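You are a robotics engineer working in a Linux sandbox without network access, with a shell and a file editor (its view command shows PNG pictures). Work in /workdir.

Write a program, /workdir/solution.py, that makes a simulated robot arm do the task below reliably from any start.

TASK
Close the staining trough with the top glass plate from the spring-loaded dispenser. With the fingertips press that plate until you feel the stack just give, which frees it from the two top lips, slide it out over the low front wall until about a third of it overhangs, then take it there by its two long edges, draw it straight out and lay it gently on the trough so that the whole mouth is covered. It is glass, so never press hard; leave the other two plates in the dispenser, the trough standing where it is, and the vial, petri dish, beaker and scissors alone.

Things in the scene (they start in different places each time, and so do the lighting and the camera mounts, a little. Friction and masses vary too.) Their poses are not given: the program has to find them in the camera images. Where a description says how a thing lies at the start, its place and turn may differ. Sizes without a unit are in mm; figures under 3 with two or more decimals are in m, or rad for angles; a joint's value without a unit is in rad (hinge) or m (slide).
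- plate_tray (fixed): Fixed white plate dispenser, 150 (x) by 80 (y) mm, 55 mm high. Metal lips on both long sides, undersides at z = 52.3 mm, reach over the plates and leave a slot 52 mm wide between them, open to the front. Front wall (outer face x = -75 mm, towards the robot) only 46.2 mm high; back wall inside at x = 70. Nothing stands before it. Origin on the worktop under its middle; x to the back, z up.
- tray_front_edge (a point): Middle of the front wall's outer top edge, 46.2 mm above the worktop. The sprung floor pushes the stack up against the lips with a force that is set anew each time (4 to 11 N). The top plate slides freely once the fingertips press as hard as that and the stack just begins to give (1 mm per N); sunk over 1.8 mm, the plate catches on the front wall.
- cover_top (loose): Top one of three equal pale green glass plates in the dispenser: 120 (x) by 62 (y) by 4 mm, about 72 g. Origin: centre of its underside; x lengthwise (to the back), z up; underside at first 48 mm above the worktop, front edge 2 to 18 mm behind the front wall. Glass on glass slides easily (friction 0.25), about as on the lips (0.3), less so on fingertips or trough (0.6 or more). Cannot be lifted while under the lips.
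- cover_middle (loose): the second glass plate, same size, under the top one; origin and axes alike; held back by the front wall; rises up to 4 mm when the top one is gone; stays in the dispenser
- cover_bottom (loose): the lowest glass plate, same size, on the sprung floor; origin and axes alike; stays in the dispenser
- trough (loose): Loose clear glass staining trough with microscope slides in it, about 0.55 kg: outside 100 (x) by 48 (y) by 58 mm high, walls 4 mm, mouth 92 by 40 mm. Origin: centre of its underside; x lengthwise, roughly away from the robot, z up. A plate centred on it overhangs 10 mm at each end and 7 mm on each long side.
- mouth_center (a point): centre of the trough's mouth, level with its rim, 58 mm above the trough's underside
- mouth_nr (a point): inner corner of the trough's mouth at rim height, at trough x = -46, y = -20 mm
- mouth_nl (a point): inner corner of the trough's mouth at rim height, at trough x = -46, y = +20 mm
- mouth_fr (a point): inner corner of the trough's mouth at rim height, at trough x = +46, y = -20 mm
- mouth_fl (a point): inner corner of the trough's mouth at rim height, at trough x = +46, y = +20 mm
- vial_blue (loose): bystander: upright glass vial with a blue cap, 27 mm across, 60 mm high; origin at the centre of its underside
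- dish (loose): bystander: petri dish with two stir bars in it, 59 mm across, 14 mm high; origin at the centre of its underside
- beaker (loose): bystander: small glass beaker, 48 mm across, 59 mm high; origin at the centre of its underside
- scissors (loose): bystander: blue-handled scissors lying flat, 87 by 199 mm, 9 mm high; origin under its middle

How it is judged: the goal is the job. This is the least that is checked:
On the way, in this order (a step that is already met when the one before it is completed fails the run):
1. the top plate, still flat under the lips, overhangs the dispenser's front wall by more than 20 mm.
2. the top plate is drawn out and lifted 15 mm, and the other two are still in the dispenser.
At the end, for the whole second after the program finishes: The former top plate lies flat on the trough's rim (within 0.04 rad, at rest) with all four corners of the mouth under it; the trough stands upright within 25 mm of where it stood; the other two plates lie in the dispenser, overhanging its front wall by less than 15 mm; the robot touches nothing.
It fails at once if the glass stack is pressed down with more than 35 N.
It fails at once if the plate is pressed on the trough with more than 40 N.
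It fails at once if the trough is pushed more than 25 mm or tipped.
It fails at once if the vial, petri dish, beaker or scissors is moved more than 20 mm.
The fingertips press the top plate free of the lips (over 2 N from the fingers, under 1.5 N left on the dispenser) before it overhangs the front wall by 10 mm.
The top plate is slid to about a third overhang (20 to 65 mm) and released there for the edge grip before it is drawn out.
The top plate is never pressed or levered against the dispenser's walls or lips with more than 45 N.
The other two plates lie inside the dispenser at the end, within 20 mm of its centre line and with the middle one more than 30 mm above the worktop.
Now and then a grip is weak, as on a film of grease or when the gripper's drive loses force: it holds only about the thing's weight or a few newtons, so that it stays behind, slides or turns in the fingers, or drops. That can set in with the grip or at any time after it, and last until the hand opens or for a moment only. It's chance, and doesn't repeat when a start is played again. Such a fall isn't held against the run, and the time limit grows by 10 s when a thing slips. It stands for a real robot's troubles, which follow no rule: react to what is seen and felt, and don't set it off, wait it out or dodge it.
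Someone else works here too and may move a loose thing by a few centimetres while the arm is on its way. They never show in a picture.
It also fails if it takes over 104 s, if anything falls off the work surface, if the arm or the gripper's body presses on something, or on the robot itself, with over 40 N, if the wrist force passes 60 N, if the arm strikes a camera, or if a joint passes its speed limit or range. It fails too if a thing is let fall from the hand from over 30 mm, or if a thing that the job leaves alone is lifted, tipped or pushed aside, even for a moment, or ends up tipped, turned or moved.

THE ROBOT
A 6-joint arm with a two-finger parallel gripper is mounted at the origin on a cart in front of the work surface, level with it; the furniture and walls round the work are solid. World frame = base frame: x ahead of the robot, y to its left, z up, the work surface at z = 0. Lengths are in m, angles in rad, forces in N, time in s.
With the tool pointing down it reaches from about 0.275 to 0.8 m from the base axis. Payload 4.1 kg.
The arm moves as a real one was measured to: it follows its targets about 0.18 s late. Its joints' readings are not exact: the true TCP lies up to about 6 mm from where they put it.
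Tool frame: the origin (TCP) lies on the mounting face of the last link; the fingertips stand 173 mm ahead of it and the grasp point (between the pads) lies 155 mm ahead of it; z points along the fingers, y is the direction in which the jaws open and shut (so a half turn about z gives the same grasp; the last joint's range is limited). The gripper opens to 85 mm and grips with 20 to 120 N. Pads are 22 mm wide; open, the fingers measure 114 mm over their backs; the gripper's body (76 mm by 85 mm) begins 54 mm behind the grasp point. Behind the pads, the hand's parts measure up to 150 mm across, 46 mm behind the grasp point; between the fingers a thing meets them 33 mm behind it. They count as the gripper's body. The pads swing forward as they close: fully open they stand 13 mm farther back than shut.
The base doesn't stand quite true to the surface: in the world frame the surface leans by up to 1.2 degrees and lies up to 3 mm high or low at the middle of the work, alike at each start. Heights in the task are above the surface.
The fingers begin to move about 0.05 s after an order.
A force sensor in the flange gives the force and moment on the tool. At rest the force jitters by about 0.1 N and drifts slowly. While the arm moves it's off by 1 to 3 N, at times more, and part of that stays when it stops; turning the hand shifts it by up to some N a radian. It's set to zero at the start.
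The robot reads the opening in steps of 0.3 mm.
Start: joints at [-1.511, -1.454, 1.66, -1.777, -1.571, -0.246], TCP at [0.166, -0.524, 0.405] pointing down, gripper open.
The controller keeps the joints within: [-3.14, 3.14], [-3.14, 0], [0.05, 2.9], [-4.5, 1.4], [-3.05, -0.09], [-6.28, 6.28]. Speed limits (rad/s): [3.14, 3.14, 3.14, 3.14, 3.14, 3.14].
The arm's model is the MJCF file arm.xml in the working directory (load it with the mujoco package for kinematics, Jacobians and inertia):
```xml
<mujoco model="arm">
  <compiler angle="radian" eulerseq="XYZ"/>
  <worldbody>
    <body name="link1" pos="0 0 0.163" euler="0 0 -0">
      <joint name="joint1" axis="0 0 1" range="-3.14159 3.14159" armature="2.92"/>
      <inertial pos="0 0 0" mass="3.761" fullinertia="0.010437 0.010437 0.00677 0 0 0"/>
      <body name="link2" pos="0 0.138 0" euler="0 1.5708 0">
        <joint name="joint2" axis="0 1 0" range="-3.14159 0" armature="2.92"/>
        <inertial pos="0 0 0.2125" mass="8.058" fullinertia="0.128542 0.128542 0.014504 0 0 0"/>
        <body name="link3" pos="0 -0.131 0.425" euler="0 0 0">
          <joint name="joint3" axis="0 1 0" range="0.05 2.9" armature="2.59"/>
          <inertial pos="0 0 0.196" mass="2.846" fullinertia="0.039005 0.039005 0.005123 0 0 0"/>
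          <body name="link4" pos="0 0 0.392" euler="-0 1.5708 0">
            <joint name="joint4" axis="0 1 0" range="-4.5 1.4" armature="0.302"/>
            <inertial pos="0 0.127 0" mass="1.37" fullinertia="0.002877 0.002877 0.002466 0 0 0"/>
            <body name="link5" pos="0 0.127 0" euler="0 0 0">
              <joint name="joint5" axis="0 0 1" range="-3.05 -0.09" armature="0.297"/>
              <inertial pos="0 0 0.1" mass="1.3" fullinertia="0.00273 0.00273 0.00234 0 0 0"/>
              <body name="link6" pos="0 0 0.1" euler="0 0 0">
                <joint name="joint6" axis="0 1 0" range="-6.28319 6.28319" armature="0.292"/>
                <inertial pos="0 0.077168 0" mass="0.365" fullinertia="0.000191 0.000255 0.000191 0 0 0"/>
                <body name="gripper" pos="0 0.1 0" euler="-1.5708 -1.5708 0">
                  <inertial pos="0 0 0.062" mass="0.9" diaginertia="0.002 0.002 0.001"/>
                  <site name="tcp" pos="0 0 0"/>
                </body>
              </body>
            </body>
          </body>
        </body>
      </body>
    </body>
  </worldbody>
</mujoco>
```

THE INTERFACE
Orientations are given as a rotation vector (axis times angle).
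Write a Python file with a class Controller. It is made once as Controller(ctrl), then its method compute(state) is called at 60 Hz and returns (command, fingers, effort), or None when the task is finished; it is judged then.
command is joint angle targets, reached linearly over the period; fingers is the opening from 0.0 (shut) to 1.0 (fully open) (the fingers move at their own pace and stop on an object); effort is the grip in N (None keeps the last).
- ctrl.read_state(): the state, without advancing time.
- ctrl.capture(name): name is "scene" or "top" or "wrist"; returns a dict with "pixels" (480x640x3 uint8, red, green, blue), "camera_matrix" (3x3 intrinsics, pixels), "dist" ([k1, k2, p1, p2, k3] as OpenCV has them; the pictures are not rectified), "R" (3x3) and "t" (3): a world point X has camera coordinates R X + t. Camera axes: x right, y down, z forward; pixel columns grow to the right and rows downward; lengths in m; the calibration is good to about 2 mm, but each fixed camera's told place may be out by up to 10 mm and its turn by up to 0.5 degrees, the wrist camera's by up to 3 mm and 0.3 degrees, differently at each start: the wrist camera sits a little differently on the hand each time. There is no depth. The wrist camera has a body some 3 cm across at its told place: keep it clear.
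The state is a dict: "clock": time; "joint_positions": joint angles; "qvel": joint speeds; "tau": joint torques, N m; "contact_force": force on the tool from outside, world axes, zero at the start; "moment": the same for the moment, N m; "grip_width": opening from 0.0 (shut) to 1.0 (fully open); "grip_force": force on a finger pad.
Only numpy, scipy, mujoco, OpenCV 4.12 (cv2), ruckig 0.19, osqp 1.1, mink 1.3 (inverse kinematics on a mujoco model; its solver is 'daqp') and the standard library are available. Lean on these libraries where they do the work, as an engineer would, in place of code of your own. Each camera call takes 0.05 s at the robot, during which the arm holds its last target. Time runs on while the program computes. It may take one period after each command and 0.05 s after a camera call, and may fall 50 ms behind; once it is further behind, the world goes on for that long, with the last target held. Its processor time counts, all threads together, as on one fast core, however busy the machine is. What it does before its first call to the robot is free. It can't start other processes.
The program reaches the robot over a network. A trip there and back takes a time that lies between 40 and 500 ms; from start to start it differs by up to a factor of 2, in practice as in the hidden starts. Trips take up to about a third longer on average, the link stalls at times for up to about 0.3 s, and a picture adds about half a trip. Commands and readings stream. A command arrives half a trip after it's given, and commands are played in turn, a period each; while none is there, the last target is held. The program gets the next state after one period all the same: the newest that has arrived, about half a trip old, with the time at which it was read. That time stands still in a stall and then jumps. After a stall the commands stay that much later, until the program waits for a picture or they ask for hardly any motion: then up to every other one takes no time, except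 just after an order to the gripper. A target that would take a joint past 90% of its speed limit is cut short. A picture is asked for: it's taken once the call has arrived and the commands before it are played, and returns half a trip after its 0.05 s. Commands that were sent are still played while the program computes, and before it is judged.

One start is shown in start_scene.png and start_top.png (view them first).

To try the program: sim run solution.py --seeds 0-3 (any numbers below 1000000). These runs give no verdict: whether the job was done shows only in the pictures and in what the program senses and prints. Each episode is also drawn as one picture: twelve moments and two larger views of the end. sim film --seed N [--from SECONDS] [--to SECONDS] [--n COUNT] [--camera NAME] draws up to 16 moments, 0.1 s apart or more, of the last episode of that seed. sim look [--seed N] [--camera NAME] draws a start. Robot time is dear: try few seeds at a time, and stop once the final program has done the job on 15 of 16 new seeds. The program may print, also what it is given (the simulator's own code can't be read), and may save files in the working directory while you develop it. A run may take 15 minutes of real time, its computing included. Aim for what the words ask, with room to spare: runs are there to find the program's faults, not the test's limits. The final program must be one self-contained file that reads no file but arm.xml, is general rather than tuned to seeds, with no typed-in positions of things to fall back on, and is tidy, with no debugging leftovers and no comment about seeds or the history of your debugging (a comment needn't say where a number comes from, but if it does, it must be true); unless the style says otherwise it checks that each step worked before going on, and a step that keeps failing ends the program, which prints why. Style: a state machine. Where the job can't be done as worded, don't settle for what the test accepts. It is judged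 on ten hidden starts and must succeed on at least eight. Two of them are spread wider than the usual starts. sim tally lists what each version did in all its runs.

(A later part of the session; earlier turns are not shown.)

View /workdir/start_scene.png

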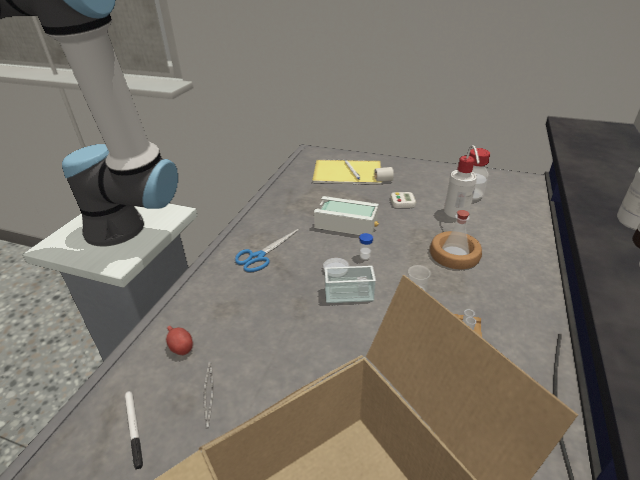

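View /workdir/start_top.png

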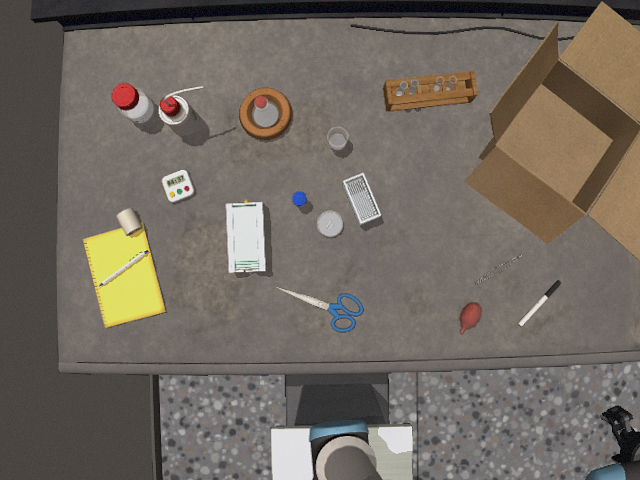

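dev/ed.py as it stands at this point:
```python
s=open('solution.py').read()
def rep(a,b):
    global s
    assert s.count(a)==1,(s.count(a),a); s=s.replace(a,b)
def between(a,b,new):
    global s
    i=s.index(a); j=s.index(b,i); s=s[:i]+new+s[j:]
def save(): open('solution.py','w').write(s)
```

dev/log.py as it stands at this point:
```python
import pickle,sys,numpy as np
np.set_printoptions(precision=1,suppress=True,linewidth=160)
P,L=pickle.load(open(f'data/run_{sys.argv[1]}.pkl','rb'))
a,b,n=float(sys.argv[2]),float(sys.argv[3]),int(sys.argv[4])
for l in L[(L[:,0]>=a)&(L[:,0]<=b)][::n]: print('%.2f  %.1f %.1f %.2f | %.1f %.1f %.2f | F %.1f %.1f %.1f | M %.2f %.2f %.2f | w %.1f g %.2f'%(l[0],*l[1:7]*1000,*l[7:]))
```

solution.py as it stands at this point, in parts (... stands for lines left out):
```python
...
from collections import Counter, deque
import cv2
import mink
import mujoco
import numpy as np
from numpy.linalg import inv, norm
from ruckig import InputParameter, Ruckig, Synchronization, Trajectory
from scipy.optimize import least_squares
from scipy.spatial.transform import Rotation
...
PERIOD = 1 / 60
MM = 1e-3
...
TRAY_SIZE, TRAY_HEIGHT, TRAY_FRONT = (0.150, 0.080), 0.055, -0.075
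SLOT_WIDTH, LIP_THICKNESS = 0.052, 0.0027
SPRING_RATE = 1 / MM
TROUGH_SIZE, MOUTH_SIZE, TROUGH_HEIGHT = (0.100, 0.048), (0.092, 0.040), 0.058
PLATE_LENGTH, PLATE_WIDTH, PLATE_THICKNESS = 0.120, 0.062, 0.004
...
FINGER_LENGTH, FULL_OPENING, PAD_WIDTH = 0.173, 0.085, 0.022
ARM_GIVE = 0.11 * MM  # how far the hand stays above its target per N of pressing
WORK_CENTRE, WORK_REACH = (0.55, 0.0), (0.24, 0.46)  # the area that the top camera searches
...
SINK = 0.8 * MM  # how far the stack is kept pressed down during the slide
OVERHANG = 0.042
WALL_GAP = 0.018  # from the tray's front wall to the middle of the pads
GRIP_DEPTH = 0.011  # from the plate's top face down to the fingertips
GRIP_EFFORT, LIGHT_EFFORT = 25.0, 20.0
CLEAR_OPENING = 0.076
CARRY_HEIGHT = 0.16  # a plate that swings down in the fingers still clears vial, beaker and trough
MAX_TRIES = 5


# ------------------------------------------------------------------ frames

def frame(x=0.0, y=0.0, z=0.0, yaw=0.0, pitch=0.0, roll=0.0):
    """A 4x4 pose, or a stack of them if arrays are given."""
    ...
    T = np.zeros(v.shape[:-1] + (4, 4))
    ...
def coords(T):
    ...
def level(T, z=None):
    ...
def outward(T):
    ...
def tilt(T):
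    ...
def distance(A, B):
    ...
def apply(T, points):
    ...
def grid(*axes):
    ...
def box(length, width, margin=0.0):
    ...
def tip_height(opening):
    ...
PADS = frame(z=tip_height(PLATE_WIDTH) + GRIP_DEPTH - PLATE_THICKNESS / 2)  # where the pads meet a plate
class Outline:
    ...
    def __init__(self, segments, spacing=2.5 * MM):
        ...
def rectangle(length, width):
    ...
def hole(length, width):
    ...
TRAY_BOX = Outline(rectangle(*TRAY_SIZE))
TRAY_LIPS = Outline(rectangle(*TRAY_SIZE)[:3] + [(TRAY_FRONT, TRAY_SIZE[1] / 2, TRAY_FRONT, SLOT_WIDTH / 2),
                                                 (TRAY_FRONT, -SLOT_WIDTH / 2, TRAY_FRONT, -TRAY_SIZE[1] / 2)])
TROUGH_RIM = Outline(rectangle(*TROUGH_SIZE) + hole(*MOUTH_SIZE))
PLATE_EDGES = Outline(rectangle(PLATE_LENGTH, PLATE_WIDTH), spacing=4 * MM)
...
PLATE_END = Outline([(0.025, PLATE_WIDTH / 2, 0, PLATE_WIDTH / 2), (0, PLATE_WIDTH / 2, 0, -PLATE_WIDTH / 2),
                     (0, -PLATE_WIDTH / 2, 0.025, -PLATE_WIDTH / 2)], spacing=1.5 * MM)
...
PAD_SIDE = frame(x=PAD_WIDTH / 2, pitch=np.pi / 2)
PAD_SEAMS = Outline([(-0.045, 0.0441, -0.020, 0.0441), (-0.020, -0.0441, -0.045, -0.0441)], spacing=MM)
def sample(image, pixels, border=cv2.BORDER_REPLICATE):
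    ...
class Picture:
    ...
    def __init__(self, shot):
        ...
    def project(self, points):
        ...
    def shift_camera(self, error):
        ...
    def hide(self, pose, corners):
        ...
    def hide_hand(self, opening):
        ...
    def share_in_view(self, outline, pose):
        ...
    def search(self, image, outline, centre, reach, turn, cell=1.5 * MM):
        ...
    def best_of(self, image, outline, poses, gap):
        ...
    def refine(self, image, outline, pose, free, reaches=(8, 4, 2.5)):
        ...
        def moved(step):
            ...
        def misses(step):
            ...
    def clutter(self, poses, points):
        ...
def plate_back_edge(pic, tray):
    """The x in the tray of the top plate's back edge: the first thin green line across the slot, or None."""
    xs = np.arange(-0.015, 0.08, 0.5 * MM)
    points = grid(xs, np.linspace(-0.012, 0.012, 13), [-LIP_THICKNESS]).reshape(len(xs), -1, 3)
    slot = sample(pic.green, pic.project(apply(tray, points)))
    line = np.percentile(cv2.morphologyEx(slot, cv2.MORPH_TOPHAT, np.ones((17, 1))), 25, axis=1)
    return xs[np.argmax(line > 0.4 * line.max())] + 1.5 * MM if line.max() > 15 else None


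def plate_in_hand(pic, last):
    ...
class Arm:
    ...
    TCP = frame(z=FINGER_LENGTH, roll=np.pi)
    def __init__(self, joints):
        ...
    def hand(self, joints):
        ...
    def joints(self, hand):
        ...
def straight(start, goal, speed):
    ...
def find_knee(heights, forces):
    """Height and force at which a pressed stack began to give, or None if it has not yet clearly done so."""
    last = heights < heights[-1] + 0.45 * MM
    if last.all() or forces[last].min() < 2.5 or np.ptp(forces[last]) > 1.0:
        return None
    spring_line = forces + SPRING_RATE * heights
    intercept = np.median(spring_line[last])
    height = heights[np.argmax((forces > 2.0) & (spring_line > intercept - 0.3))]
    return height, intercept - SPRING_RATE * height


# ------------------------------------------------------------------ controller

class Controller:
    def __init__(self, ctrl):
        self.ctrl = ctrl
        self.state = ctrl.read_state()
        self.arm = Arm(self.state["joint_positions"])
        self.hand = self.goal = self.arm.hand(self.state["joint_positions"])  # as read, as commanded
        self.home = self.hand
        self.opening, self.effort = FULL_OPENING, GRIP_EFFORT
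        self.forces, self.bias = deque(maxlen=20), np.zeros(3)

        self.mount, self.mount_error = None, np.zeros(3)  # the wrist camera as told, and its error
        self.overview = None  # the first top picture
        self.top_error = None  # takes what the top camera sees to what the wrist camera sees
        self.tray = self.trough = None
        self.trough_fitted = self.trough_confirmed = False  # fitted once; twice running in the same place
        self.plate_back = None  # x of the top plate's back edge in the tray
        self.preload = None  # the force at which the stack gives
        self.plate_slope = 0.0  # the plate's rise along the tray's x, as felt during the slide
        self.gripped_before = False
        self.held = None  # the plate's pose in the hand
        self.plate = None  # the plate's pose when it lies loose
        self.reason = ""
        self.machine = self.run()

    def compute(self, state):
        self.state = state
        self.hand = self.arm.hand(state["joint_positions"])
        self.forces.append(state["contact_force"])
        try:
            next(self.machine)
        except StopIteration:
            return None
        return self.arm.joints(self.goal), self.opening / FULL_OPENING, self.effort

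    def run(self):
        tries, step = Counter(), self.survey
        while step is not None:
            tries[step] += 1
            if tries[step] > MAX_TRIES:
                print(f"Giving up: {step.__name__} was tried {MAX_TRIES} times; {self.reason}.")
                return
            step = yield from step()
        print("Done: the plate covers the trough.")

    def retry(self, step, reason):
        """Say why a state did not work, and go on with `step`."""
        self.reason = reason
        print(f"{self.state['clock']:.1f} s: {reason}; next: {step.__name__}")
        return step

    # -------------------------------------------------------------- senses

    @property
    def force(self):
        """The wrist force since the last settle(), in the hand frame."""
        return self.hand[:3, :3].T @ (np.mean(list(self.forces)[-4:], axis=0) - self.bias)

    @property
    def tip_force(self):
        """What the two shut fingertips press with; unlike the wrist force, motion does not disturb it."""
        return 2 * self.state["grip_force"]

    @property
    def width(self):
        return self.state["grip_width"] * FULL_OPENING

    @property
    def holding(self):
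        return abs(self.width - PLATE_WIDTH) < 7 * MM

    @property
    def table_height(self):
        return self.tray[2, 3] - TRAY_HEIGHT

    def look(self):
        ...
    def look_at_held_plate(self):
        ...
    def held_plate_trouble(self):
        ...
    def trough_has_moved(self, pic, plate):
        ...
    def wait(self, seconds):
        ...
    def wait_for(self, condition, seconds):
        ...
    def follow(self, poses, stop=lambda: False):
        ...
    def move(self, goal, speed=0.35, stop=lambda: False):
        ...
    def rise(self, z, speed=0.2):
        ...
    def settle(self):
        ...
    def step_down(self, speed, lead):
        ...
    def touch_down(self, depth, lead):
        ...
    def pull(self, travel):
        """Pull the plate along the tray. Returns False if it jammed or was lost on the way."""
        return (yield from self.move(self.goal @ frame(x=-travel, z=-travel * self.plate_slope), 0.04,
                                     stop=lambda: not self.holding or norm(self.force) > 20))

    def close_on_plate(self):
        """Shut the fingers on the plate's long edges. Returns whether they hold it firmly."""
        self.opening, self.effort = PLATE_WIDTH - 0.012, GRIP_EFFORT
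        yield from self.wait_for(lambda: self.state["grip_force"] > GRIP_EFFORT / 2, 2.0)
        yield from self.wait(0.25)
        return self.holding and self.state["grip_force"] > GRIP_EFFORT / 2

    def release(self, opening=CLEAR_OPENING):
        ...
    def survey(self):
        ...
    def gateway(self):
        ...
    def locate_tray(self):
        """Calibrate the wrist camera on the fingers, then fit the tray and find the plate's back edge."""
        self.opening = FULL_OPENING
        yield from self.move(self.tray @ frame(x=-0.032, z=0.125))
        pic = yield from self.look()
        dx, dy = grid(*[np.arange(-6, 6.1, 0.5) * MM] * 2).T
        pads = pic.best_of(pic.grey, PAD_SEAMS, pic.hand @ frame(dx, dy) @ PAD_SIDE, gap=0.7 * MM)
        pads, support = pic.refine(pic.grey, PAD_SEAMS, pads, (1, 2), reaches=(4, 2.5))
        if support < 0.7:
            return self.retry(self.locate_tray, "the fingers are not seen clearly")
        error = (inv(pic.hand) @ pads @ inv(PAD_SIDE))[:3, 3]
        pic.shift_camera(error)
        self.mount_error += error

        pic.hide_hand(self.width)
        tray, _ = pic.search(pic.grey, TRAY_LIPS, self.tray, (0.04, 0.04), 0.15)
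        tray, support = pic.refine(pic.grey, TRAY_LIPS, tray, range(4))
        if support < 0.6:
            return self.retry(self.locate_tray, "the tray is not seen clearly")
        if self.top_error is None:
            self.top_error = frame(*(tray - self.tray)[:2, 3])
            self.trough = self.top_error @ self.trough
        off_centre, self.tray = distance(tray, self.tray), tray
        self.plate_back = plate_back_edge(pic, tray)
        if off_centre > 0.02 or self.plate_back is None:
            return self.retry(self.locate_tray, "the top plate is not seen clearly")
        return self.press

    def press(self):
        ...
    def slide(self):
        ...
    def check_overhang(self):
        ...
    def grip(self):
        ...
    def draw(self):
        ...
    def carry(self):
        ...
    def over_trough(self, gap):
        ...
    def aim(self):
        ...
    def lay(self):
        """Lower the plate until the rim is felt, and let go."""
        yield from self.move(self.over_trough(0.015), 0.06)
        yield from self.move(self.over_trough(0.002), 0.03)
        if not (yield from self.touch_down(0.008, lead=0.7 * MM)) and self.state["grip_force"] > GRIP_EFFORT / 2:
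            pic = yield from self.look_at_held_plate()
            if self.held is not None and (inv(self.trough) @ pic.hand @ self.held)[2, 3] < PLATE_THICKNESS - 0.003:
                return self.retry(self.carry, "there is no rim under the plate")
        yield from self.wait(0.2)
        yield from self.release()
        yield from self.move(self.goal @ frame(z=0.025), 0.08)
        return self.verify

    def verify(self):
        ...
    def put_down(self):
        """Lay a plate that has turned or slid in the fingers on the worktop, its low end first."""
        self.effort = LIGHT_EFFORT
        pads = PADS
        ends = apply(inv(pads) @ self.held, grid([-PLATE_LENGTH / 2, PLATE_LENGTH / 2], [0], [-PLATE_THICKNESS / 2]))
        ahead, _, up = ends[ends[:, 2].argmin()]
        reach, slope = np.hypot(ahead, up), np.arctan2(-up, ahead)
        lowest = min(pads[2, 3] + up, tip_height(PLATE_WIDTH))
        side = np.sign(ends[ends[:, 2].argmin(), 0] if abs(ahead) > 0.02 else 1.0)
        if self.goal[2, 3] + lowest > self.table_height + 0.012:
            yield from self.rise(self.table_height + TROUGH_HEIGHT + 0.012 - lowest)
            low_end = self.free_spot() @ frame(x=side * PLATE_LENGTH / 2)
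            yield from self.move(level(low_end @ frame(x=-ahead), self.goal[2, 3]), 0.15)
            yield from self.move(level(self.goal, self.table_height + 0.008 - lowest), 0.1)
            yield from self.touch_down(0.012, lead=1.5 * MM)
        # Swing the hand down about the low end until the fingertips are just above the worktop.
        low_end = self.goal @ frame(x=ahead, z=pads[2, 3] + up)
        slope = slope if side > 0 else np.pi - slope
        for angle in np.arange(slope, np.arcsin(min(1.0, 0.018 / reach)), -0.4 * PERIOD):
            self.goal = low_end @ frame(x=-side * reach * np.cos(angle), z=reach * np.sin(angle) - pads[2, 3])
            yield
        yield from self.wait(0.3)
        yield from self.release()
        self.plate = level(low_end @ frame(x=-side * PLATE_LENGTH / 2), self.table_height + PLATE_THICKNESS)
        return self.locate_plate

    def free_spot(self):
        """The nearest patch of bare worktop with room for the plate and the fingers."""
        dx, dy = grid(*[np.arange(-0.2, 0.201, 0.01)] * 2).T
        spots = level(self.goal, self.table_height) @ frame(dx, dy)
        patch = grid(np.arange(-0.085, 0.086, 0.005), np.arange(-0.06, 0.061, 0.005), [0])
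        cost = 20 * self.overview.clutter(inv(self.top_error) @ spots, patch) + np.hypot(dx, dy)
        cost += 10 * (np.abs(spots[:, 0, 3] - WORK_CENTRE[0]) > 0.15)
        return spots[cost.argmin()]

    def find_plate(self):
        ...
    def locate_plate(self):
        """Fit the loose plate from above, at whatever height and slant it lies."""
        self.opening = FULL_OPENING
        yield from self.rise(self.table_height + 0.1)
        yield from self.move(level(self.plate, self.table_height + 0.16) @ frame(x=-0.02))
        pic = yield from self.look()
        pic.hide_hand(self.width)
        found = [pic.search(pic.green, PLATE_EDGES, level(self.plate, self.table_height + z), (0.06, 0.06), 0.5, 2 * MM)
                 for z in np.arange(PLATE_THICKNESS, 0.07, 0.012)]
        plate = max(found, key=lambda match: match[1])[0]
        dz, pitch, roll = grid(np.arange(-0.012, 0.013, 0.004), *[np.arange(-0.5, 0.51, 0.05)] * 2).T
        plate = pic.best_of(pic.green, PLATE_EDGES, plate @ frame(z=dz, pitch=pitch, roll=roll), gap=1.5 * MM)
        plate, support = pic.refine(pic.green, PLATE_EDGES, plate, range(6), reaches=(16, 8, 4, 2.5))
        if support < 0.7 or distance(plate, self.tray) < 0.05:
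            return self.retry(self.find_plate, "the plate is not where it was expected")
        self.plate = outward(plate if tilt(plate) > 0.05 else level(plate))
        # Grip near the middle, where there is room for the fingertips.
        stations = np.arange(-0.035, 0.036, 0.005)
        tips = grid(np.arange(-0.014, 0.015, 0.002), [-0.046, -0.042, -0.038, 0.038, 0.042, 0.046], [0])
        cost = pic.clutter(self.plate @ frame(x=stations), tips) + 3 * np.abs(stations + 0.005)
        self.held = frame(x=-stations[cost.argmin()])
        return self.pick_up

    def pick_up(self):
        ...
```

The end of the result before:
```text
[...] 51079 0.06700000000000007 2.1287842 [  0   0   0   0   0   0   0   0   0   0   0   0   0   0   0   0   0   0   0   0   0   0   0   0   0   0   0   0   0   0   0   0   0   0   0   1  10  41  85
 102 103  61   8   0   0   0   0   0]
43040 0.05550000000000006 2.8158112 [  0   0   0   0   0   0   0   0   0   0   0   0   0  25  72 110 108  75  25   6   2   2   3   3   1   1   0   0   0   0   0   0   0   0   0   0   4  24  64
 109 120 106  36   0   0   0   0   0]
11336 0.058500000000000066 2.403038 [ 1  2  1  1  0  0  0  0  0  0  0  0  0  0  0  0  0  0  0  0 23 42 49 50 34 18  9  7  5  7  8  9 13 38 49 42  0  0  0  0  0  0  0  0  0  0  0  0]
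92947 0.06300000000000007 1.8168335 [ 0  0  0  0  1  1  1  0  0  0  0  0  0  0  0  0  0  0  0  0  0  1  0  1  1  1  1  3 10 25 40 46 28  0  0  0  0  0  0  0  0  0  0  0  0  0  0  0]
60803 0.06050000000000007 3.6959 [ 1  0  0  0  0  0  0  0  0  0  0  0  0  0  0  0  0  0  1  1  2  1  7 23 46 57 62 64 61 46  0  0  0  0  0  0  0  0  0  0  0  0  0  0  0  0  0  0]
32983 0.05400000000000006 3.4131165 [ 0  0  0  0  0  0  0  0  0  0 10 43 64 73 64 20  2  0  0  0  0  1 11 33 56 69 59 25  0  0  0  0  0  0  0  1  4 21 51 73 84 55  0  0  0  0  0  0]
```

```bash
cd /workdir; python - <<'E'
import sys; sys.path.insert(0,'dev')
from ed import *
rep("xs[np.argmax(line > 0.4 * line.max())] + 1.5 * MM if line.max() > 15 else None","xs[np.argmax(line > max(15, 0.3 * line.max()))] + 1.5 * MM if line.max() > 15 else None")
rep("MAX_TRIES = 5","MAX_TRIES = 7")
rep('''    @property
    def table_height''','''    @property
    def firm(self):
        return self.holding and self.state["grip_force"] > self.effort / 2

    @property
    def table_height''')
rep('''        """Pull the plate along the tray. Returns False if it jammed or was lost on the way."""''','''        """Pull the plate along the tray. Returns False if it jammed or the grip failed on the way."""''')
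rep("stop=lambda: not self.holding or norm(self.force) > 20))","stop=lambda: norm(self.force) > 20 or not (self.holding if nearly_out else self.firm)))")
rep('''        return (yield from self.move(self.goal @ frame(x=-travel''','''        nearly_out = travel < 0.035
        return (yield from self.move(self.goal @ frame(x=-travel''')
rep('''        yield from self.wait_for(lambda: self.state["grip_force"] > GRIP_EFFORT / 2, 2.0)
        yield from self.wait(0.25)
        return self.holding and self.state["grip_force"] > GRIP_EFFORT / 2
''','''        yield from self.wait_for(lambda: self.firm, 1.8)
        yield from self.wait(0.25)
        return self.firm
''')
rep('''lead=0.7 * MM)) and self.state["grip_force"] > GRIP_EFFORT / 2:''','''lead=0.7 * MM)):''')
between('''        self.effort = LIGHT_EFFORT
''','''    def free_spot''','''        self.effort = LIGHT_EFFORT
        side = 1 if self.held[2, 0] < 0 else -1  # which end is the low one
        ahead, _, up = coords(inv(PADS) @ self.held @ frame(x=side * PLATE_LENGTH / 2, z=-PLATE_THICKNESS))[:3]
        lowest = min(PADS[2, 3] + up, tip_height(PLATE_WIDTH))
        if self.goal[2, 3] + lowest > self.table_height + 0.012:
            yield from self.rise(self.table_height + TROUGH_HEIGHT + 0.012 - lowest)
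            above = level(self.free_spot(), self.goal[2, 3]) @ frame(x=side * PLATE_LENGTH / 2 - ahead)
            yield from self.move(above, 0.15)
            yield from self.move(level(above, self.table_height + 0.008 - lowest), 0.1)
            yield from self.touch_down(0.012, lead=1.5 * MM)
        # Swing the hand down about the low end until the fingertips are just above the worktop.
        low_end, radius = self.goal @ PADS @ frame(x=ahead, z=up), np.hypot(ahead, up)
        angles = np.arange(np.arctan2(-up, side * ahead), np.arcsin(min(1.0, 0.016 / radius)), -0.4 * PERIOD)
        yield from self.follow((low_end @ frame(x=-side * radius * np.cos(a), z=radius * np.sin(a)) @ inv(PADS)
                                for a in angles), stop=lambda: norm(self.force) > 30)
        yield from self.wait(0.3)
        yield from self.release()
        self.plate = low_end @ frame(x=-side * PLATE_LENGTH / 2)
        return self.locate_plate

''')
between('''        # Grip near the middle''','''        return self.pick_up''','''        # Grip near the middle, where there is room for the fingertips and, further out, the knuckles.
        stations = np.arange(-0.04, 0.041, 0.005)
        cost = 3 * np.abs(stations)
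        for weight, half_width, ys in ((1.0, 0.014, [0.038, 0.042, 0.046]), (0.5, 0.02, [0.054, 0.062, 0.07])):
            room = grid(np.linspace(-half_width, half_width, 15), np.r_[ys, np.negative(ys)], [0])
            cost += weight * pic.clutter(self.plate @ frame(x=stations), room)
        self.held = frame(x=-stations[cost.argmin()])
''')
rep('''        tries, step = Counter(), self.survey
        while step is not None:
            tries[step] += 1
            if tries[step] > MAX_TRIES:''','''        step = self.survey
        while step is not None:
            self.tries[step] += 1
            if self.tries[step] > MAX_TRIES:''')
rep('''        self.reason = ""
''','''        self.tries, self.reason = Counter(), ""
''')
rep('''        yield from self.move(self.tray @ frame(x=-0.032, z=0.125))
''','''        aside = (0.01, 0.0, -0.01)[self.tries[self.locate_tray] % 3]  # a new try gets other shadows and glare
        yield from self.move(self.tray @ frame(x=-0.032, y=aside, z=0.125))
''')
save()
E
cat solution.py dev/wrap.py > d.py; sim run d.py --seeds 14-19
```

```text
seed 14: ran (39.0 s, 1.0 s of it while the program computed)
  peaks (forces smoothed over 0.04 s; joint_speed as a share of its limit): {'wrist_N': 7.88, 'joint_speed': 0.24}
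  printed:
      2.5 survey [ 682.   -165.     11.17] [584.    98.    15.65] | s0.93 s0.82
      4.9 locate_tray [ 682.89 -178.28   59.3    12.09] [-1.46 -0.05  0.  ] 0.0625 | r1.00 s0.85 r0.91
     11.3 press 5.21 -0.28 |
     15.6 slide 0.0025 sink [0.45 0.68 0.79] |
     17.4 check_overhang 0.0424 | s0.94 r0.95
     20.8 grip |
     24.2 draw [35.98 -0.04 17.89  0.05  0.15  0.  ] [3.4  0.94 1.71] | r1.00
     27.4 carry [589.67  84.02  61.04  14.92] [35.97 -0.06 17.75  0.08  0.07  0.  ] | r1.00 s0.60 s0.62 s0.51 r0.87
     29.3 aim [35.96 -0.04 17.8   0.05  0.02  0.  ] | r1.00 s0.06 r0.10
     35.5 lay 8.5251 gap -1.0779 |
     37.3 verify [ 0.56  0.55  3.93  0.04 -0.54 -0.73] | s0.98 r1.00 s0.12 r0.19
    Done: the plate covers the trough.
    LOG data/run_05155.pkl
seed 15: ran (35.19 s, 0.93 s of it while the program computed)
  peaks (forces smoothed over 0.04 s; joint_speed as a share of its limit): {'wrist_N': 6.84, 'joint_speed': 0.4}
  printed:
      2.3 survey [607.  117.  -14.9] [620.   -30.    15.65] | s0.94 s0.89
      4.8 locate_tray [610.89 109.66  55.57 -15.94] [ 0.59  3.12 -0.  ] 0.056 | r1.00 s0.95 r1.00
     10.2 press 5.78 0.3815 |
     14.1 slide 0.0109 sink [0.41 0.69 0.87] |
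     15.6 check_overhang 0.0417 | s0.99 r1.00
     18.7 grip |
     22.0 draw [37.26 -0.42 18.45 -0.5  -0.01 -0.  ] [4.13 0.94 2.07] | r1.00
     24.9 carry [621.81 -38.03  63.73  15.22] [37.4  -0.44 18.38 -0.54  0.16  0.  ] | r0.97 s0.75 s0.91 s0.94 r0.97
     26.6 aim [37.38 -0.4  18.43 -0.51  0.08  0.  ] | r1.00 s0.11 r0.10
     32.0 lay 7.0758 gap -1.1453 |
     33.6 verify [-0.27  0.78  3.77  0.05  0.11 -0.75] | s0.98 r1.00 s0.13 r0.18
    Done: the plate covers the trough.
    LOG data/run_29373.pkl
seed 16: ran (38.11 s, 0.97 s of it while the program computed)
  peaks (forces smoothed over 0.04 s; joint_speed as a share of its limit): {'wrist_N': 16.09, 'joint_speed': 0.29}
  printed:
      2.5 survey [517.   -60.    -3.72] [530.   306.    39.13] | s0.94 s0.82
      4.6 locate_tray [524.78 -54.59  57.8   -5.51] [-1.6   0.93  0.  ] 0.055 | r1.00 s0.95 r1.00
     11.2 press 10.51 0.4498 |
     15.2 slide 0.0083 sink [-0.08  0.92  4.83] |
     17.0 check_overhang 0.0418 | s0.98 r1.00
     20.3 grip |
     23.8 draw [36.84 -0.25 18.67 -0.08  0.04  0.  ] [6.18 1.21 2.35] | r1.00
     27.1 carry [539.52 309.95  57.71  39.84] [36.81 -0.23 18.58 -0.1  -0.01 -0.  ] | r1.00 s0.94 s0.89 s0.83 r1.00
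     28.9 aim [36.81 -0.25 18.6  -0.07  0.03 -0.  ] | r1.00 s0.07 r0.08
     34.7 lay 7.6788 gap -0.5591 |
     36.5 verify [ 0.17  0.59  4.17  0.08 -0.02 -1.2 ] | s0.99 r1.00 s0.15 r0.26
    Done: the plate covers the trough.
    LOG data/run_96658.pkl
seed 17: ran (41.79 s, 0.95 s of it while the program computed)
  peaks (forces smoothed over 0.04 s; joint_speed as a share of its limit): {'wrist_N': 7.37, 'joint_speed': 0.28}
  printed:
      2.5 survey [565.   141.    -3.72] [624.   -74.     7.83] | s0.94 s0.87
      5.3 locate_tray [576.68 132.63  55.53  -4.95] [1.76 1.04 0.  ] 0.062 | r1.00 s0.96 r0.99
     12.6 press 6.1 0.8183 |
     16.8 slide 0.006 sink [0.45 0.76 0.97] |
     18.7 check_overhang 0.0417 | s0.99 r1.00
     22.2 grip |
     25.8 draw [36.72 -0.83 17.92 -0.93 -0.1  -0.  ] [4.24 1.11 2.22] | r1.00
     29.0 carry [635.17 -84.58  64.32   8.91] [36.65 -0.81 17.83 -0.96 -0.14  0.  ] | r1.00 s0.68 s0.91 s0.95 r0.94
     31.1 aim [36.64 -0.8  17.83 -0.97 -0.1   0.  ] | r1.00 s0.07 r0.11
     38.1 lay 7.0819 gap -1.6617 |
     40.1 verify [ 0.45  0.45  3.17  0.14 -0.23 -1.33] | s0.98 r1.00 s0.12 r0.13
    Done: the plate covers the trough.
    LOG data/run_93917.pkl
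seed 18: ran (40.09 s, 1.05 s of it while the program computed)
  peaks (forces smoothed over 0.04 s; joint_speed as a share of its limit): {'wrist_N': 6.53, 'joint_speed': 0.25}
  printed:
      2.3 survey [709.  -63.  -14.9] [568.   118.   -27.39] | s0.95 s0.82
      5.0 locate_tray [709.91 -75.84  59.3  -14.71] [-2.55 -0.67  0.  ] 0.063 | r1.00 s0.75 r0.84
     12.2 press 5.12 1.1018 |
     16.4 slide 0.0083 sink [0.41 0.61 0.72] |
     18.2 check_overhang 0.0416 | s0.99 r1.00
     21.6 grip |
     25.1 draw [35.62 -0.76 17.91 -0.88 -0.16  0.  ] [3.08 1.07 1.96] | r1.00
     27.9 carry [568.64 107.58  60.76 -26.58] [35.6  -0.74 17.89 -0.87 -0.3  -0.  ] | r1.00 s0.92 s0.92 s0.85 r1.00
     30.0 aim [35.66 -0.74 17.88 -0.88 -0.22  0.  ] | r1.00 s0.07 r0.09
     36.6 lay 7.6533 gap -1.306 |
     38.5 verify [ 0.84  1.16  3.71  0.05 -0.56 -0.08] | s0.99 r1.00 s0.16 r0.17
    Done: the plate covers the trough.
    LOG data/run_20994.pkl
seed 19: ran (36.3 s, 0.92 s of it while the program computed)
  peaks (forces smoothed over 0.04 s; joint_speed as a share of its limit): {'wrist_N': 12.55, 'joint_speed': 0.28}
  printed:
      2.3 survey [523.  -96.  -14.9] [532.   324.    -3.91] | s0.96 s0.83
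      4.3 locate_tray [ 517.1  -109.43   58.04  -15.64] [-1.06  1.57  0.  ] 0.059 | r1.00 s0.95 r0.99
     10.1 press 10.21 -0.1113 |
     14.1 slide -0.0028 sink [0.43 0.89 2.07] |
     15.7 check_overhang 0.0411 | s0.99 r1.00
     18.9 grip |
     22.2 draw [36.55 -0.87 16.62 -0.86 -0.45 -0.  ] [6.   1.15 2.67] | r0.99
     25.6 carry [531.57 311.81  56.84  -4.59] [36.55 -0.83 16.66 -0.88 -0.52  0.  ] | r1.00 s0.85 s0.82 s0.63 r0.96
     27.4 aim [36.55 -0.83 16.63 -0.89 -0.45  0.  ] | r1.00 s0.13 r0.23
     33.0 lay 7.7652 gap -1.1438 |
     34.7 verify [ 0.71  1.05  3.96  0.04 -0.74 -0.44] | s0.99 r1.00 s0.11 r0.07
    Done: the plate covers the trough.
    LOG data/run_39678.pkl
seed 14 drawn, picture: /workdir/pics/film_19_14.png
seed 15 drawn, picture: /workdir/pics/film_19_15.png
seed 16 drawn, picture: /workdir/pics/film_19_16.png
seed 17 drawn, picture: /workdir/pics/film_19_17.png
seed 18 drawn, picture: /workdir/pics/film_19_18.png
seed 19 drawn, picture: /workdir/pics/film_19_19.png
6 run
```

```bash
cd /workdir; python dev/log.py 96658 9.8 15.8 6; echo;  python dev/log.py 39678 9 14.6 8
```

```text
9.81  539.7 -56.0 54.91 | 539.7 -56.0 56.21 | F -0.3 0.0 0.2 | M 0.11 -0.14 0.02 | w 0.0 g 0.00
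9.93  539.7 -56.0 54.66 | 539.7 -56.0 55.96 | F -0.3 0.2 0.5 | M 0.10 -0.13 0.02 | w 0.0 g 0.00
10.03  539.7 -56.0 54.46 | 539.7 -56.0 55.76 | F -0.2 0.3 0.4 | M 0.10 -0.13 0.02 | w 0.0 g 0.00
10.13  539.7 -56.0 54.21 | 539.7 -56.0 55.51 | F -0.1 0.3 0.1 | M 0.10 -0.13 0.01 | w 0.0 g 0.00
10.22  539.7 -56.0 54.02 | 539.7 -56.0 55.32 | F -0.4 -0.1 0.7 | M 0.11 -0.10 0.01 | w 0.0 g 0.34
10.32  539.7 -56.0 54.02 | 539.8 -56.1 55.22 | F -2.5 0.7 4.8 | M 0.23 0.46 0.01 | w -0.0 g 2.45
10.44  539.7 -56.0 53.92 | 539.8 -56.1 55.11 | F -3.5 1.1 7.2 | M 0.30 0.77 -0.00 | w -0.0 g 3.69
10.53  539.7 -56.0 53.77 | 539.9 -56.1 55.00 | F -3.4 1.1 8.3 | M 0.29 0.69 0.01 | w -0.0 g 4.10
10.63  539.7 -56.0 53.62 | 540.0 -56.1 54.86 | F -3.2 0.9 9.1 | M 0.30 0.64 0.01 | w -0.0 g 4.54
10.73  539.7 -56.0 53.47 | 540.0 -56.1 54.74 | F -2.9 0.9 9.6 | M 0.30 0.62 0.01 | w -0.0 g 4.88
10.82  539.7 -56.0 53.32 | 540.0 -56.1 54.69 | F -3.1 1.2 10.3 | M 0.30 0.61 0.00 | w -0.0 g 5.01
10.90  539.7 -56.0 53.17 | 540.1 -56.1 54.65 | F -2.9 1.1 10.9 | M 0.29 0.60 0.00 | w -0.0 g 5.11
11.03  539.7 -56.0 53.02 | 540.1 -56.2 54.54 | F -2.7 0.9 10.7 | M 0.30 0.59 -0.01 | w -0.0 g 5.32
11.10  539.7 -56.0 52.87 | 540.1 -56.2 54.44 | F -2.8 0.6 10.8 | M 0.29 0.61 -0.01 | w -0.0 g 5.36
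11.23  539.7 -56.0 52.72 | 540.1 -56.2 54.27 | F -3.0 0.8 11.0 | M 0.30 0.61 -0.00 | w -0.0 g 5.45
11.32  539.4 -56.0 52.61 | 540.1 -56.2 54.13 | F -2.8 0.9 11.1 | M 0.29 0.63 0.00 | w -0.0 g 5.52
11.43  538.2 -55.9 52.60 | 540.1 -56.2 54.00 | F -2.7 1.2 11.3 | M 0.29 0.64 0.01 | w -0.0 g 5.57
11.52  536.4 -55.7 52.59 | 540.1 -56.2 53.90 | F -2.9 1.1 11.3 | M 0.30 0.66 0.00 | w -0.0 g 5.63
11.61  534.4 -55.5 52.59 | 540.1 -56.2 53.78 | F -3.2 1.1 11.5 | M 0.31 0.68 0.00 | w -0.0 g 5.69
11.74  532.4 -55.3 52.60 | 540.1 -56.2 53.54 | F -3.0 0.8 11.8 | M 0.30 0.64 -0.00 | w -0.0 g 5.81
11.82  530.4 -55.1 52.60 | 540.0 -56.2 53.48 | F -1.5 1.0 11.6 | M 0.25 0.30 0.01 | w -0.0 g 5.81
11.93  528.4 -54.9 52.57 | 539.6 -56.2 53.66 | F 2.9 1.2 11.6 | M 0.11 -0.95 0.01 | w -0.0 g 5.70
12.03  526.4 -54.7 52.57 | 538.5 -56.1 53.71 | F 2.9 1.0 11.4 | M 0.05 -0.92 0.01 | w -0.0 g 5.71
12.13  524.4 -54.5 52.58 | 536.6 -55.9 53.70 | F 3.0 0.5 11.1 | M 0.05 -0.93 0.01 | w -0.0 g 5.71
12.22  522.4 -54.4 52.59 | 535.1 -55.8 53.71 | F 2.8 0.5 11.3 | M 0.04 -0.92 0.01 | w -0.0 g 5.71
12.28  520.4 -54.2 52.59 | 533.8 -55.7 53.71 | F 2.9 0.6 11.8 | M 0.05 -0.92 0.02 | w -0.0 g 5.72
12.43  518.4 -54.0 52.59 | 531.0 -55.4 53.68 | F 2.7 0.2 11.7 | M 0.04 -0.92 0.03 | w -0.0 g 5.72
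12.54  516.4 -53.8 52.58 | 528.7 -55.2 53.67 | F 3.1 0.3 11.6 | M 0.06 -0.93 0.02 | w -0.0 g 5.70
12.59  514.4 -53.6 52.57 | 527.7 -55.1 53.67 | F 2.7 0.2 11.2 | M 0.05 -0.93 0.03 | w -0.0 g 5.70
12.72  512.4 -53.4 52.56 | 525.0 -54.8 53.67 | F 3.5 -0.2 11.1 | M 0.03 -0.95 0.02 | w -0.0 g 5.70
12.79  510.4 -53.2 52.58 | 523.7 -54.7 53.68 | F 3.3 0.3 11.1 | M 0.04 -0.97 0.03 | w -0.0 g 5.74
12.93  508.4 -53.0 52.62 | 521.4 -54.5 53.70 | F 2.9 1.1 11.7 | M 0.04 -0.93 0.02 | w -0.0 g 5.79
13.03  506.4 -52.8 52.68 | 520.2 -54.4 53.70 | F 2.7 0.0 11.6 | M 0.04 -0.98 0.02 | w -0.0 g 5.80
13.12  504.4 -52.6 52.72 | 518.8 -54.2 53.68 | F 3.2 0.3 11.0 | M 0.05 -0.98 0.03 | w -0.0 g 5.82
13.22  502.4 -52.4 52.77 | 516.8 -54.1 53.68 | F 3.2 0.2 11.8 | M 0.04 -0.98 0.03 | w -0.0 g 5.84
13.32  500.4 -52.2 52.82 | 515.0 -53.9 53.67 | F 3.0 0.3 11.6 | M 0.06 -0.98 0.03 | w -0.0 g 5.86
13.43  498.4 -52.0 52.86 | 512.7 -53.7 53.67 | F 3.4 0.6 11.4 | M 0.06 -0.98 0.02 | w -0.0 g 5.87
13.53  496.4 -51.8 52.87 | 510.7 -53.5 53.68 | F 3.6 0.2 12.0 | M 0.05 -0.97 0.03 | w -0.0 g 5.80
13.64  494.4 -51.7 52.82 | 508.5 -53.3 53.71 | F 2.9 0.2 11.5 | M 0.04 -0.96 0.03 | w -0.0 g 5.68
13.70  492.4 -51.5 52.73 | 507.4 -53.1 53.73 | F 2.8 0.3 11.4 | M 0.05 -0.94 0.02 | w -0.0 g 5.62
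13.78  490.4 -51.3 52.63 | 505.8 -53.0 53.74 | F 3.1 0.5 11.0 | M 0.06 -0.94 0.03 | w -0.0 g 5.53
13.92  488.8 -51.1 52.45 | 503.0 -52.7 53.77 | F 2.8 0.2 10.8 | M 0.04 -0.90 0.03 | w -0.0 g 5.34
14.03  488.0 -51.0 52.24 | 500.8 -52.5 53.79 | F 2.6 0.5 10.4 | M 0.04 -0.90 0.03 | w -0.0 g 5.25
14.09  488.0 -51.0 52.07 | 499.5 -52.4 53.80 | F 2.6 0.4 10.3 | M 0.05 -0.89 0.02 | w -0.0 g 5.22
14.21  488.0 -51.0 51.97 | 497.1 -52.1 53.79 | F 3.1 0.5 10.8 | M 0.06 -0.90 0.02 | w -0.0 g 5.28
14.30  488.0 -51.0 51.95 | 495.3 -52.0 53.75 | F 2.8 0.5 10.4 | M 0.05 -0.92 0.02 | w -0.0 g 5.42
14.42  488.0 -51.0 52.05 | 493.0 -51.8 53.69 | F 2.6 0.6 11.1 | M 0.06 -0.93 0.02 | w -0.0 g 5.68
14.54  488.0 -51.0 52.34 | 490.9 -51.6 53.58 | F 2.8 0.7 11.7 | M 0.07 -0.98 0.02 | w -0.0 g 6.04
14.63  488.0 -51.0 52.68 | 489.9 -51.5 53.49 | F 3.3 0.5 13.3 | M 0.07 -1.06 0.02 | w -0.0 g 6.69
14.73  488.0 -51.0 54.11 | 489.5 -51.5 53.41 | F 3.6 0.9 14.8 | M 0.12 -1.18 0.01 | w -0.0 g 7.50
14.83  488.0 -51.0 57.94 | 489.4 -51.5 53.37 | F 3.7 0.9 16.0 | M 0.14 -1.23 0.02 | w -0.0 g 7.84
14.93  488.0 -51.0 63.50 | 489.4 -51.5 53.39 | F 3.9 0.7 15.4 | M 0.11 -1.22 0.02 | w -0.0 g 7.65
15.03  488.0 -51.0 67.59 | 489.2 -51.4 53.46 | F 3.2 0.4 13.4 | M 0.03 -1.09 0.02 | w -0.0 g 6.70
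15.13  488.0 -51.0 69.28 | 489.0 -51.4 53.59 | F 2.5 0.3 10.6 | M -0.01 -0.90 0.02 | w -0.0 g 5.31
15.24  487.8 -51.0 69.44 | 488.7 -51.3 54.43 | F 1.9 -0.0 8.8 | M 0.02 -0.79 0.03 | w -0.0 g 4.46
15.32  485.1 -50.8 71.82 | 488.1 -51.1 55.86 | F -0.2 0.2 -1.1 | M 0.11 -0.14 0.02 | w 0.0 g 0.00
15.41  475.5 -49.8 80.22 | 487.9 -51.0 58.93 | F -0.3 -0.3 0.0 | M 0.11 -0.15 0.01 | w 0.0 g 0.00
15.53  459.0 -48.2 94.71 | 488.0 -51.1 64.37 | F -0.0 -0.3 0.5 | M 0.11 -0.15 0.01 | w 0.0 g 0.00
15.64  439.9 -46.4 111.46 | 488.0 -51.1 67.49 | F -0.1 0.4 0.3 | M 0.11 -0.14 0.01 | w 0.6 g 0.00
15.73  423.2 -44.8 126.09 | 487.9 -51.0 68.74 | F 0.2 0.4 -0.2 | M 0.12 -0.16 0.01 | w 13.2 g 0.00

9.00  535.4 -114.6 54.91 | 535.4 -114.6 56.18 | F -0.7 0.3 0.9 | M 0.02 0.10 0.00 | w 0.0 g 0.63
9.11  535.4 -114.6 54.91 | 535.4 -114.6 56.10 | F -3.3 0.1 5.0 | M 0.20 0.62 0.01 | w -0.0 g 2.62
9.23  535.4 -114.6 54.76 | 535.5 -114.6 55.95 | F -3.4 0.5 6.8 | M 0.26 0.78 0.01 | w -0.0 g 3.48
9.36  535.4 -114.6 54.56 | 535.6 -114.7 55.71 | F -3.0 0.3 7.9 | M 0.25 0.67 0.00 | w -0.0 g 4.22
9.49  535.4 -114.6 54.36 | 535.7 -114.7 55.58 | F -2.6 0.8 8.7 | M 0.24 0.62 0.00 | w -0.0 g 4.62
9.68  535.4 -114.6 54.16 | 535.7 -114.7 55.48 | F -2.6 0.5 9.4 | M 0.24 0.61 -0.00 | w -0.0 g 4.89
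9.80  535.4 -114.6 53.96 | 535.8 -114.7 55.36 | F -2.5 0.3 9.9 | M 0.23 0.59 0.01 | w -0.0 g 5.15
9.93  535.4 -114.6 53.76 | 535.8 -114.7 55.19 | F -2.7 0.8 9.9 | M 0.23 0.60 0.00 | w -0.0 g 5.24
10.06  535.4 -114.5 53.44 | 535.8 -114.7 55.03 | F -2.7 0.6 9.9 | M 0.24 0.63 0.00 | w -0.0 g 5.32
10.20  534.6 -114.3 53.43 | 535.8 -114.7 54.82 | F -2.4 0.4 10.2 | M 0.23 0.64 0.00 | w -0.0 g 5.41
10.33  532.4 -113.7 53.43 | 535.8 -114.7 54.64 | F -2.6 0.5 10.7 | M 0.25 0.66 -0.00 | w -0.0 g 5.51
10.47  529.7 -113.0 53.43 | 535.8 -114.7 54.42 | F -2.5 0.3 10.6 | M 0.24 0.64 0.01 | w -0.0 g 5.61
10.60  527.1 -112.2 53.42 | 535.6 -114.7 54.38 | F 0.4 0.8 10.5 | M 0.05 -0.21 0.01 | w -0.0 g 5.59
10.72  524.4 -111.5 53.41 | 534.8 -114.5 54.53 | F 2.9 0.3 10.3 | M -0.16 -0.69 0.01 | w -0.0 g 5.55
10.86  521.7 -110.7 53.42 | 533.0 -114.0 54.51 | F 2.8 0.3 10.2 | M -0.18 -0.69 0.01 | w -0.0 g 5.56
10.99  519.1 -110.0 53.43 | 530.5 -113.4 54.51 | F 2.8 -0.2 10.5 | M -0.18 -0.68 0.01 | w -0.0 g 5.57
11.12  516.4 -109.2 53.42 | 527.9 -112.6 54.48 | F 2.7 0.5 10.5 | M -0.16 -0.68 0.01 | w -0.0 g 5.55
11.22  513.7 -108.5 53.41 | 526.0 -112.1 54.49 | F 2.9 0.1 10.8 | M -0.17 -0.68 0.01 | w -0.0 g 5.55
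11.39  511.1 -107.7 53.40 | 522.6 -111.1 54.49 | F 2.6 0.5 10.5 | M -0.18 -0.68 0.01 | w -0.0 g 5.55
11.54  508.4 -107.0 53.40 | 519.6 -110.3 54.48 | F 2.8 0.1 10.8 | M -0.18 -0.68 0.01 | w -0.0 g 5.55
11.63  505.7 -106.2 53.40 | 517.8 -109.8 54.47 | F 2.9 0.5 10.8 | M -0.18 -0.69 0.01 | w -0.0 g 5.55
11.78  503.1 -105.5 53.39 | 514.8 -109.0 54.46 | F 3.3 0.5 10.2 | M -0.17 -0.68 0.01 | w -0.0 g 5.55
11.92  500.4 -104.8 53.38 | 512.1 -108.2 54.45 | F 2.8 0.1 10.7 | M -0.17 -0.68 0.01 | w -0.0 g 5.54
12.07  497.7 -104.0 53.37 | 509.1 -107.4 54.43 | F 2.3 0.4 10.3 | M -0.18 -0.68 0.02 | w -0.0 g 5.54
12.18  495.1 -103.3 53.35 | 506.8 -106.7 54.43 | F 2.7 -0.2 10.1 | M -0.18 -0.66 0.02 | w -0.0 g 5.53
12.32  492.4 -102.5 53.35 | 505.0 -106.2 54.42 | F 2.7 0.3 10.2 | M -0.18 -0.69 0.01 | w -0.0 g 5.55
12.43  489.7 -101.8 53.35 | 503.5 -105.8 54.41 | F 2.4 0.5 10.0 | M -0.18 -0.69 0.01 | w -0.0 g 5.55
12.58  487.1 -101.0 53.33 | 500.7 -105.0 54.38 | F 2.9 0.1 10.2 | M -0.17 -0.69 0.02 | w -0.0 g 5.53
12.72  484.4 -100.3 53.29 | 497.9 -104.2 54.34 | F 2.8 0.4 10.1 | M -0.17 -0.68 0.02 | w -0.0 g 5.50
12.86  482.2 -99.7 53.23 | 495.3 -103.5 54.34 | F 2.6 0.3 10.1 | M -0.16 -0.68 0.02 | w -0.0 g 5.48
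12.97  481.5 -99.5 53.20 | 492.9 -102.8 54.33 | F 2.6 0.6 10.5 | M -0.16 -0.67 0.01 | w -0.0 g 5.50
13.14  481.5 -99.5 53.21 | 489.6 -101.9 54.32 | F 2.8 0.7 10.4 | M -0.18 -0.69 0.01 | w -0.0 g 5.56
13.25  481.5 -99.5 53.28 | 487.5 -101.3 54.31 | F 2.8 0.3 11.1 | M -0.16 -0.69 0.01 | w -0.0 g 5.64
13.40  481.5 -99.5 53.50 | 484.7 -100.6 54.31 | F 2.3 0.2 11.3 | M -0.18 -0.72 0.02 | w -0.0 g 6.02
13.53  481.5 -99.5 53.82 | 483.3 -100.2 54.30 | F 2.6 0.4 11.7 | M -0.18 -0.75 0.01 | w -0.0 g 6.13
13.66  481.5 -99.5 55.74 | 482.7 -100.0 54.30 | F 2.5 0.3 11.4 | M -0.18 -0.74 0.01 | w -0.0 g 6.03
13.79  481.5 -99.5 61.83 | 482.5 -99.9 54.38 | F 1.9 0.2 10.5 | M -0.18 -0.68 0.01 | w -0.0 g 5.53
13.93  481.5 -99.5 68.06 | 482.3 -99.9 54.55 | F 2.0 0.4 9.6 | M -0.17 -0.64 0.01 | w -0.0 g 5.24
14.07  481.5 -99.5 70.14 | 482.2 -99.8 55.21 | F 2.2 0.6 8.3 | M -0.16 -0.59 0.01 | w -0.0 g 4.75
14.18  480.6 -99.2 70.91 | 481.5 -99.5 57.15 | F -0.0 0.4 -1.3 | M 0.00 0.00 0.00 | w 0.0 g 0.00
14.29  471.2 -96.6 79.44 | 481.5 -99.5 61.54 | F 0.3 0.4 -1.3 | M -0.01 -0.01 0.01 | w 0.0 g 0.00
14.47  449.6 -90.5 99.03 | 481.5 -99.5 67.89 | F -0.0 0.4 -1.0 | M 0.00 -0.01 0.01 | w 0.0 g 0.00
14.59  425.3 -83.7 121.03 | 481.2 -99.4 69.77 | F 0.3 -0.2 -1.6 | M -0.01 -0.04 0.01 | w 16.8 g 0.00
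```

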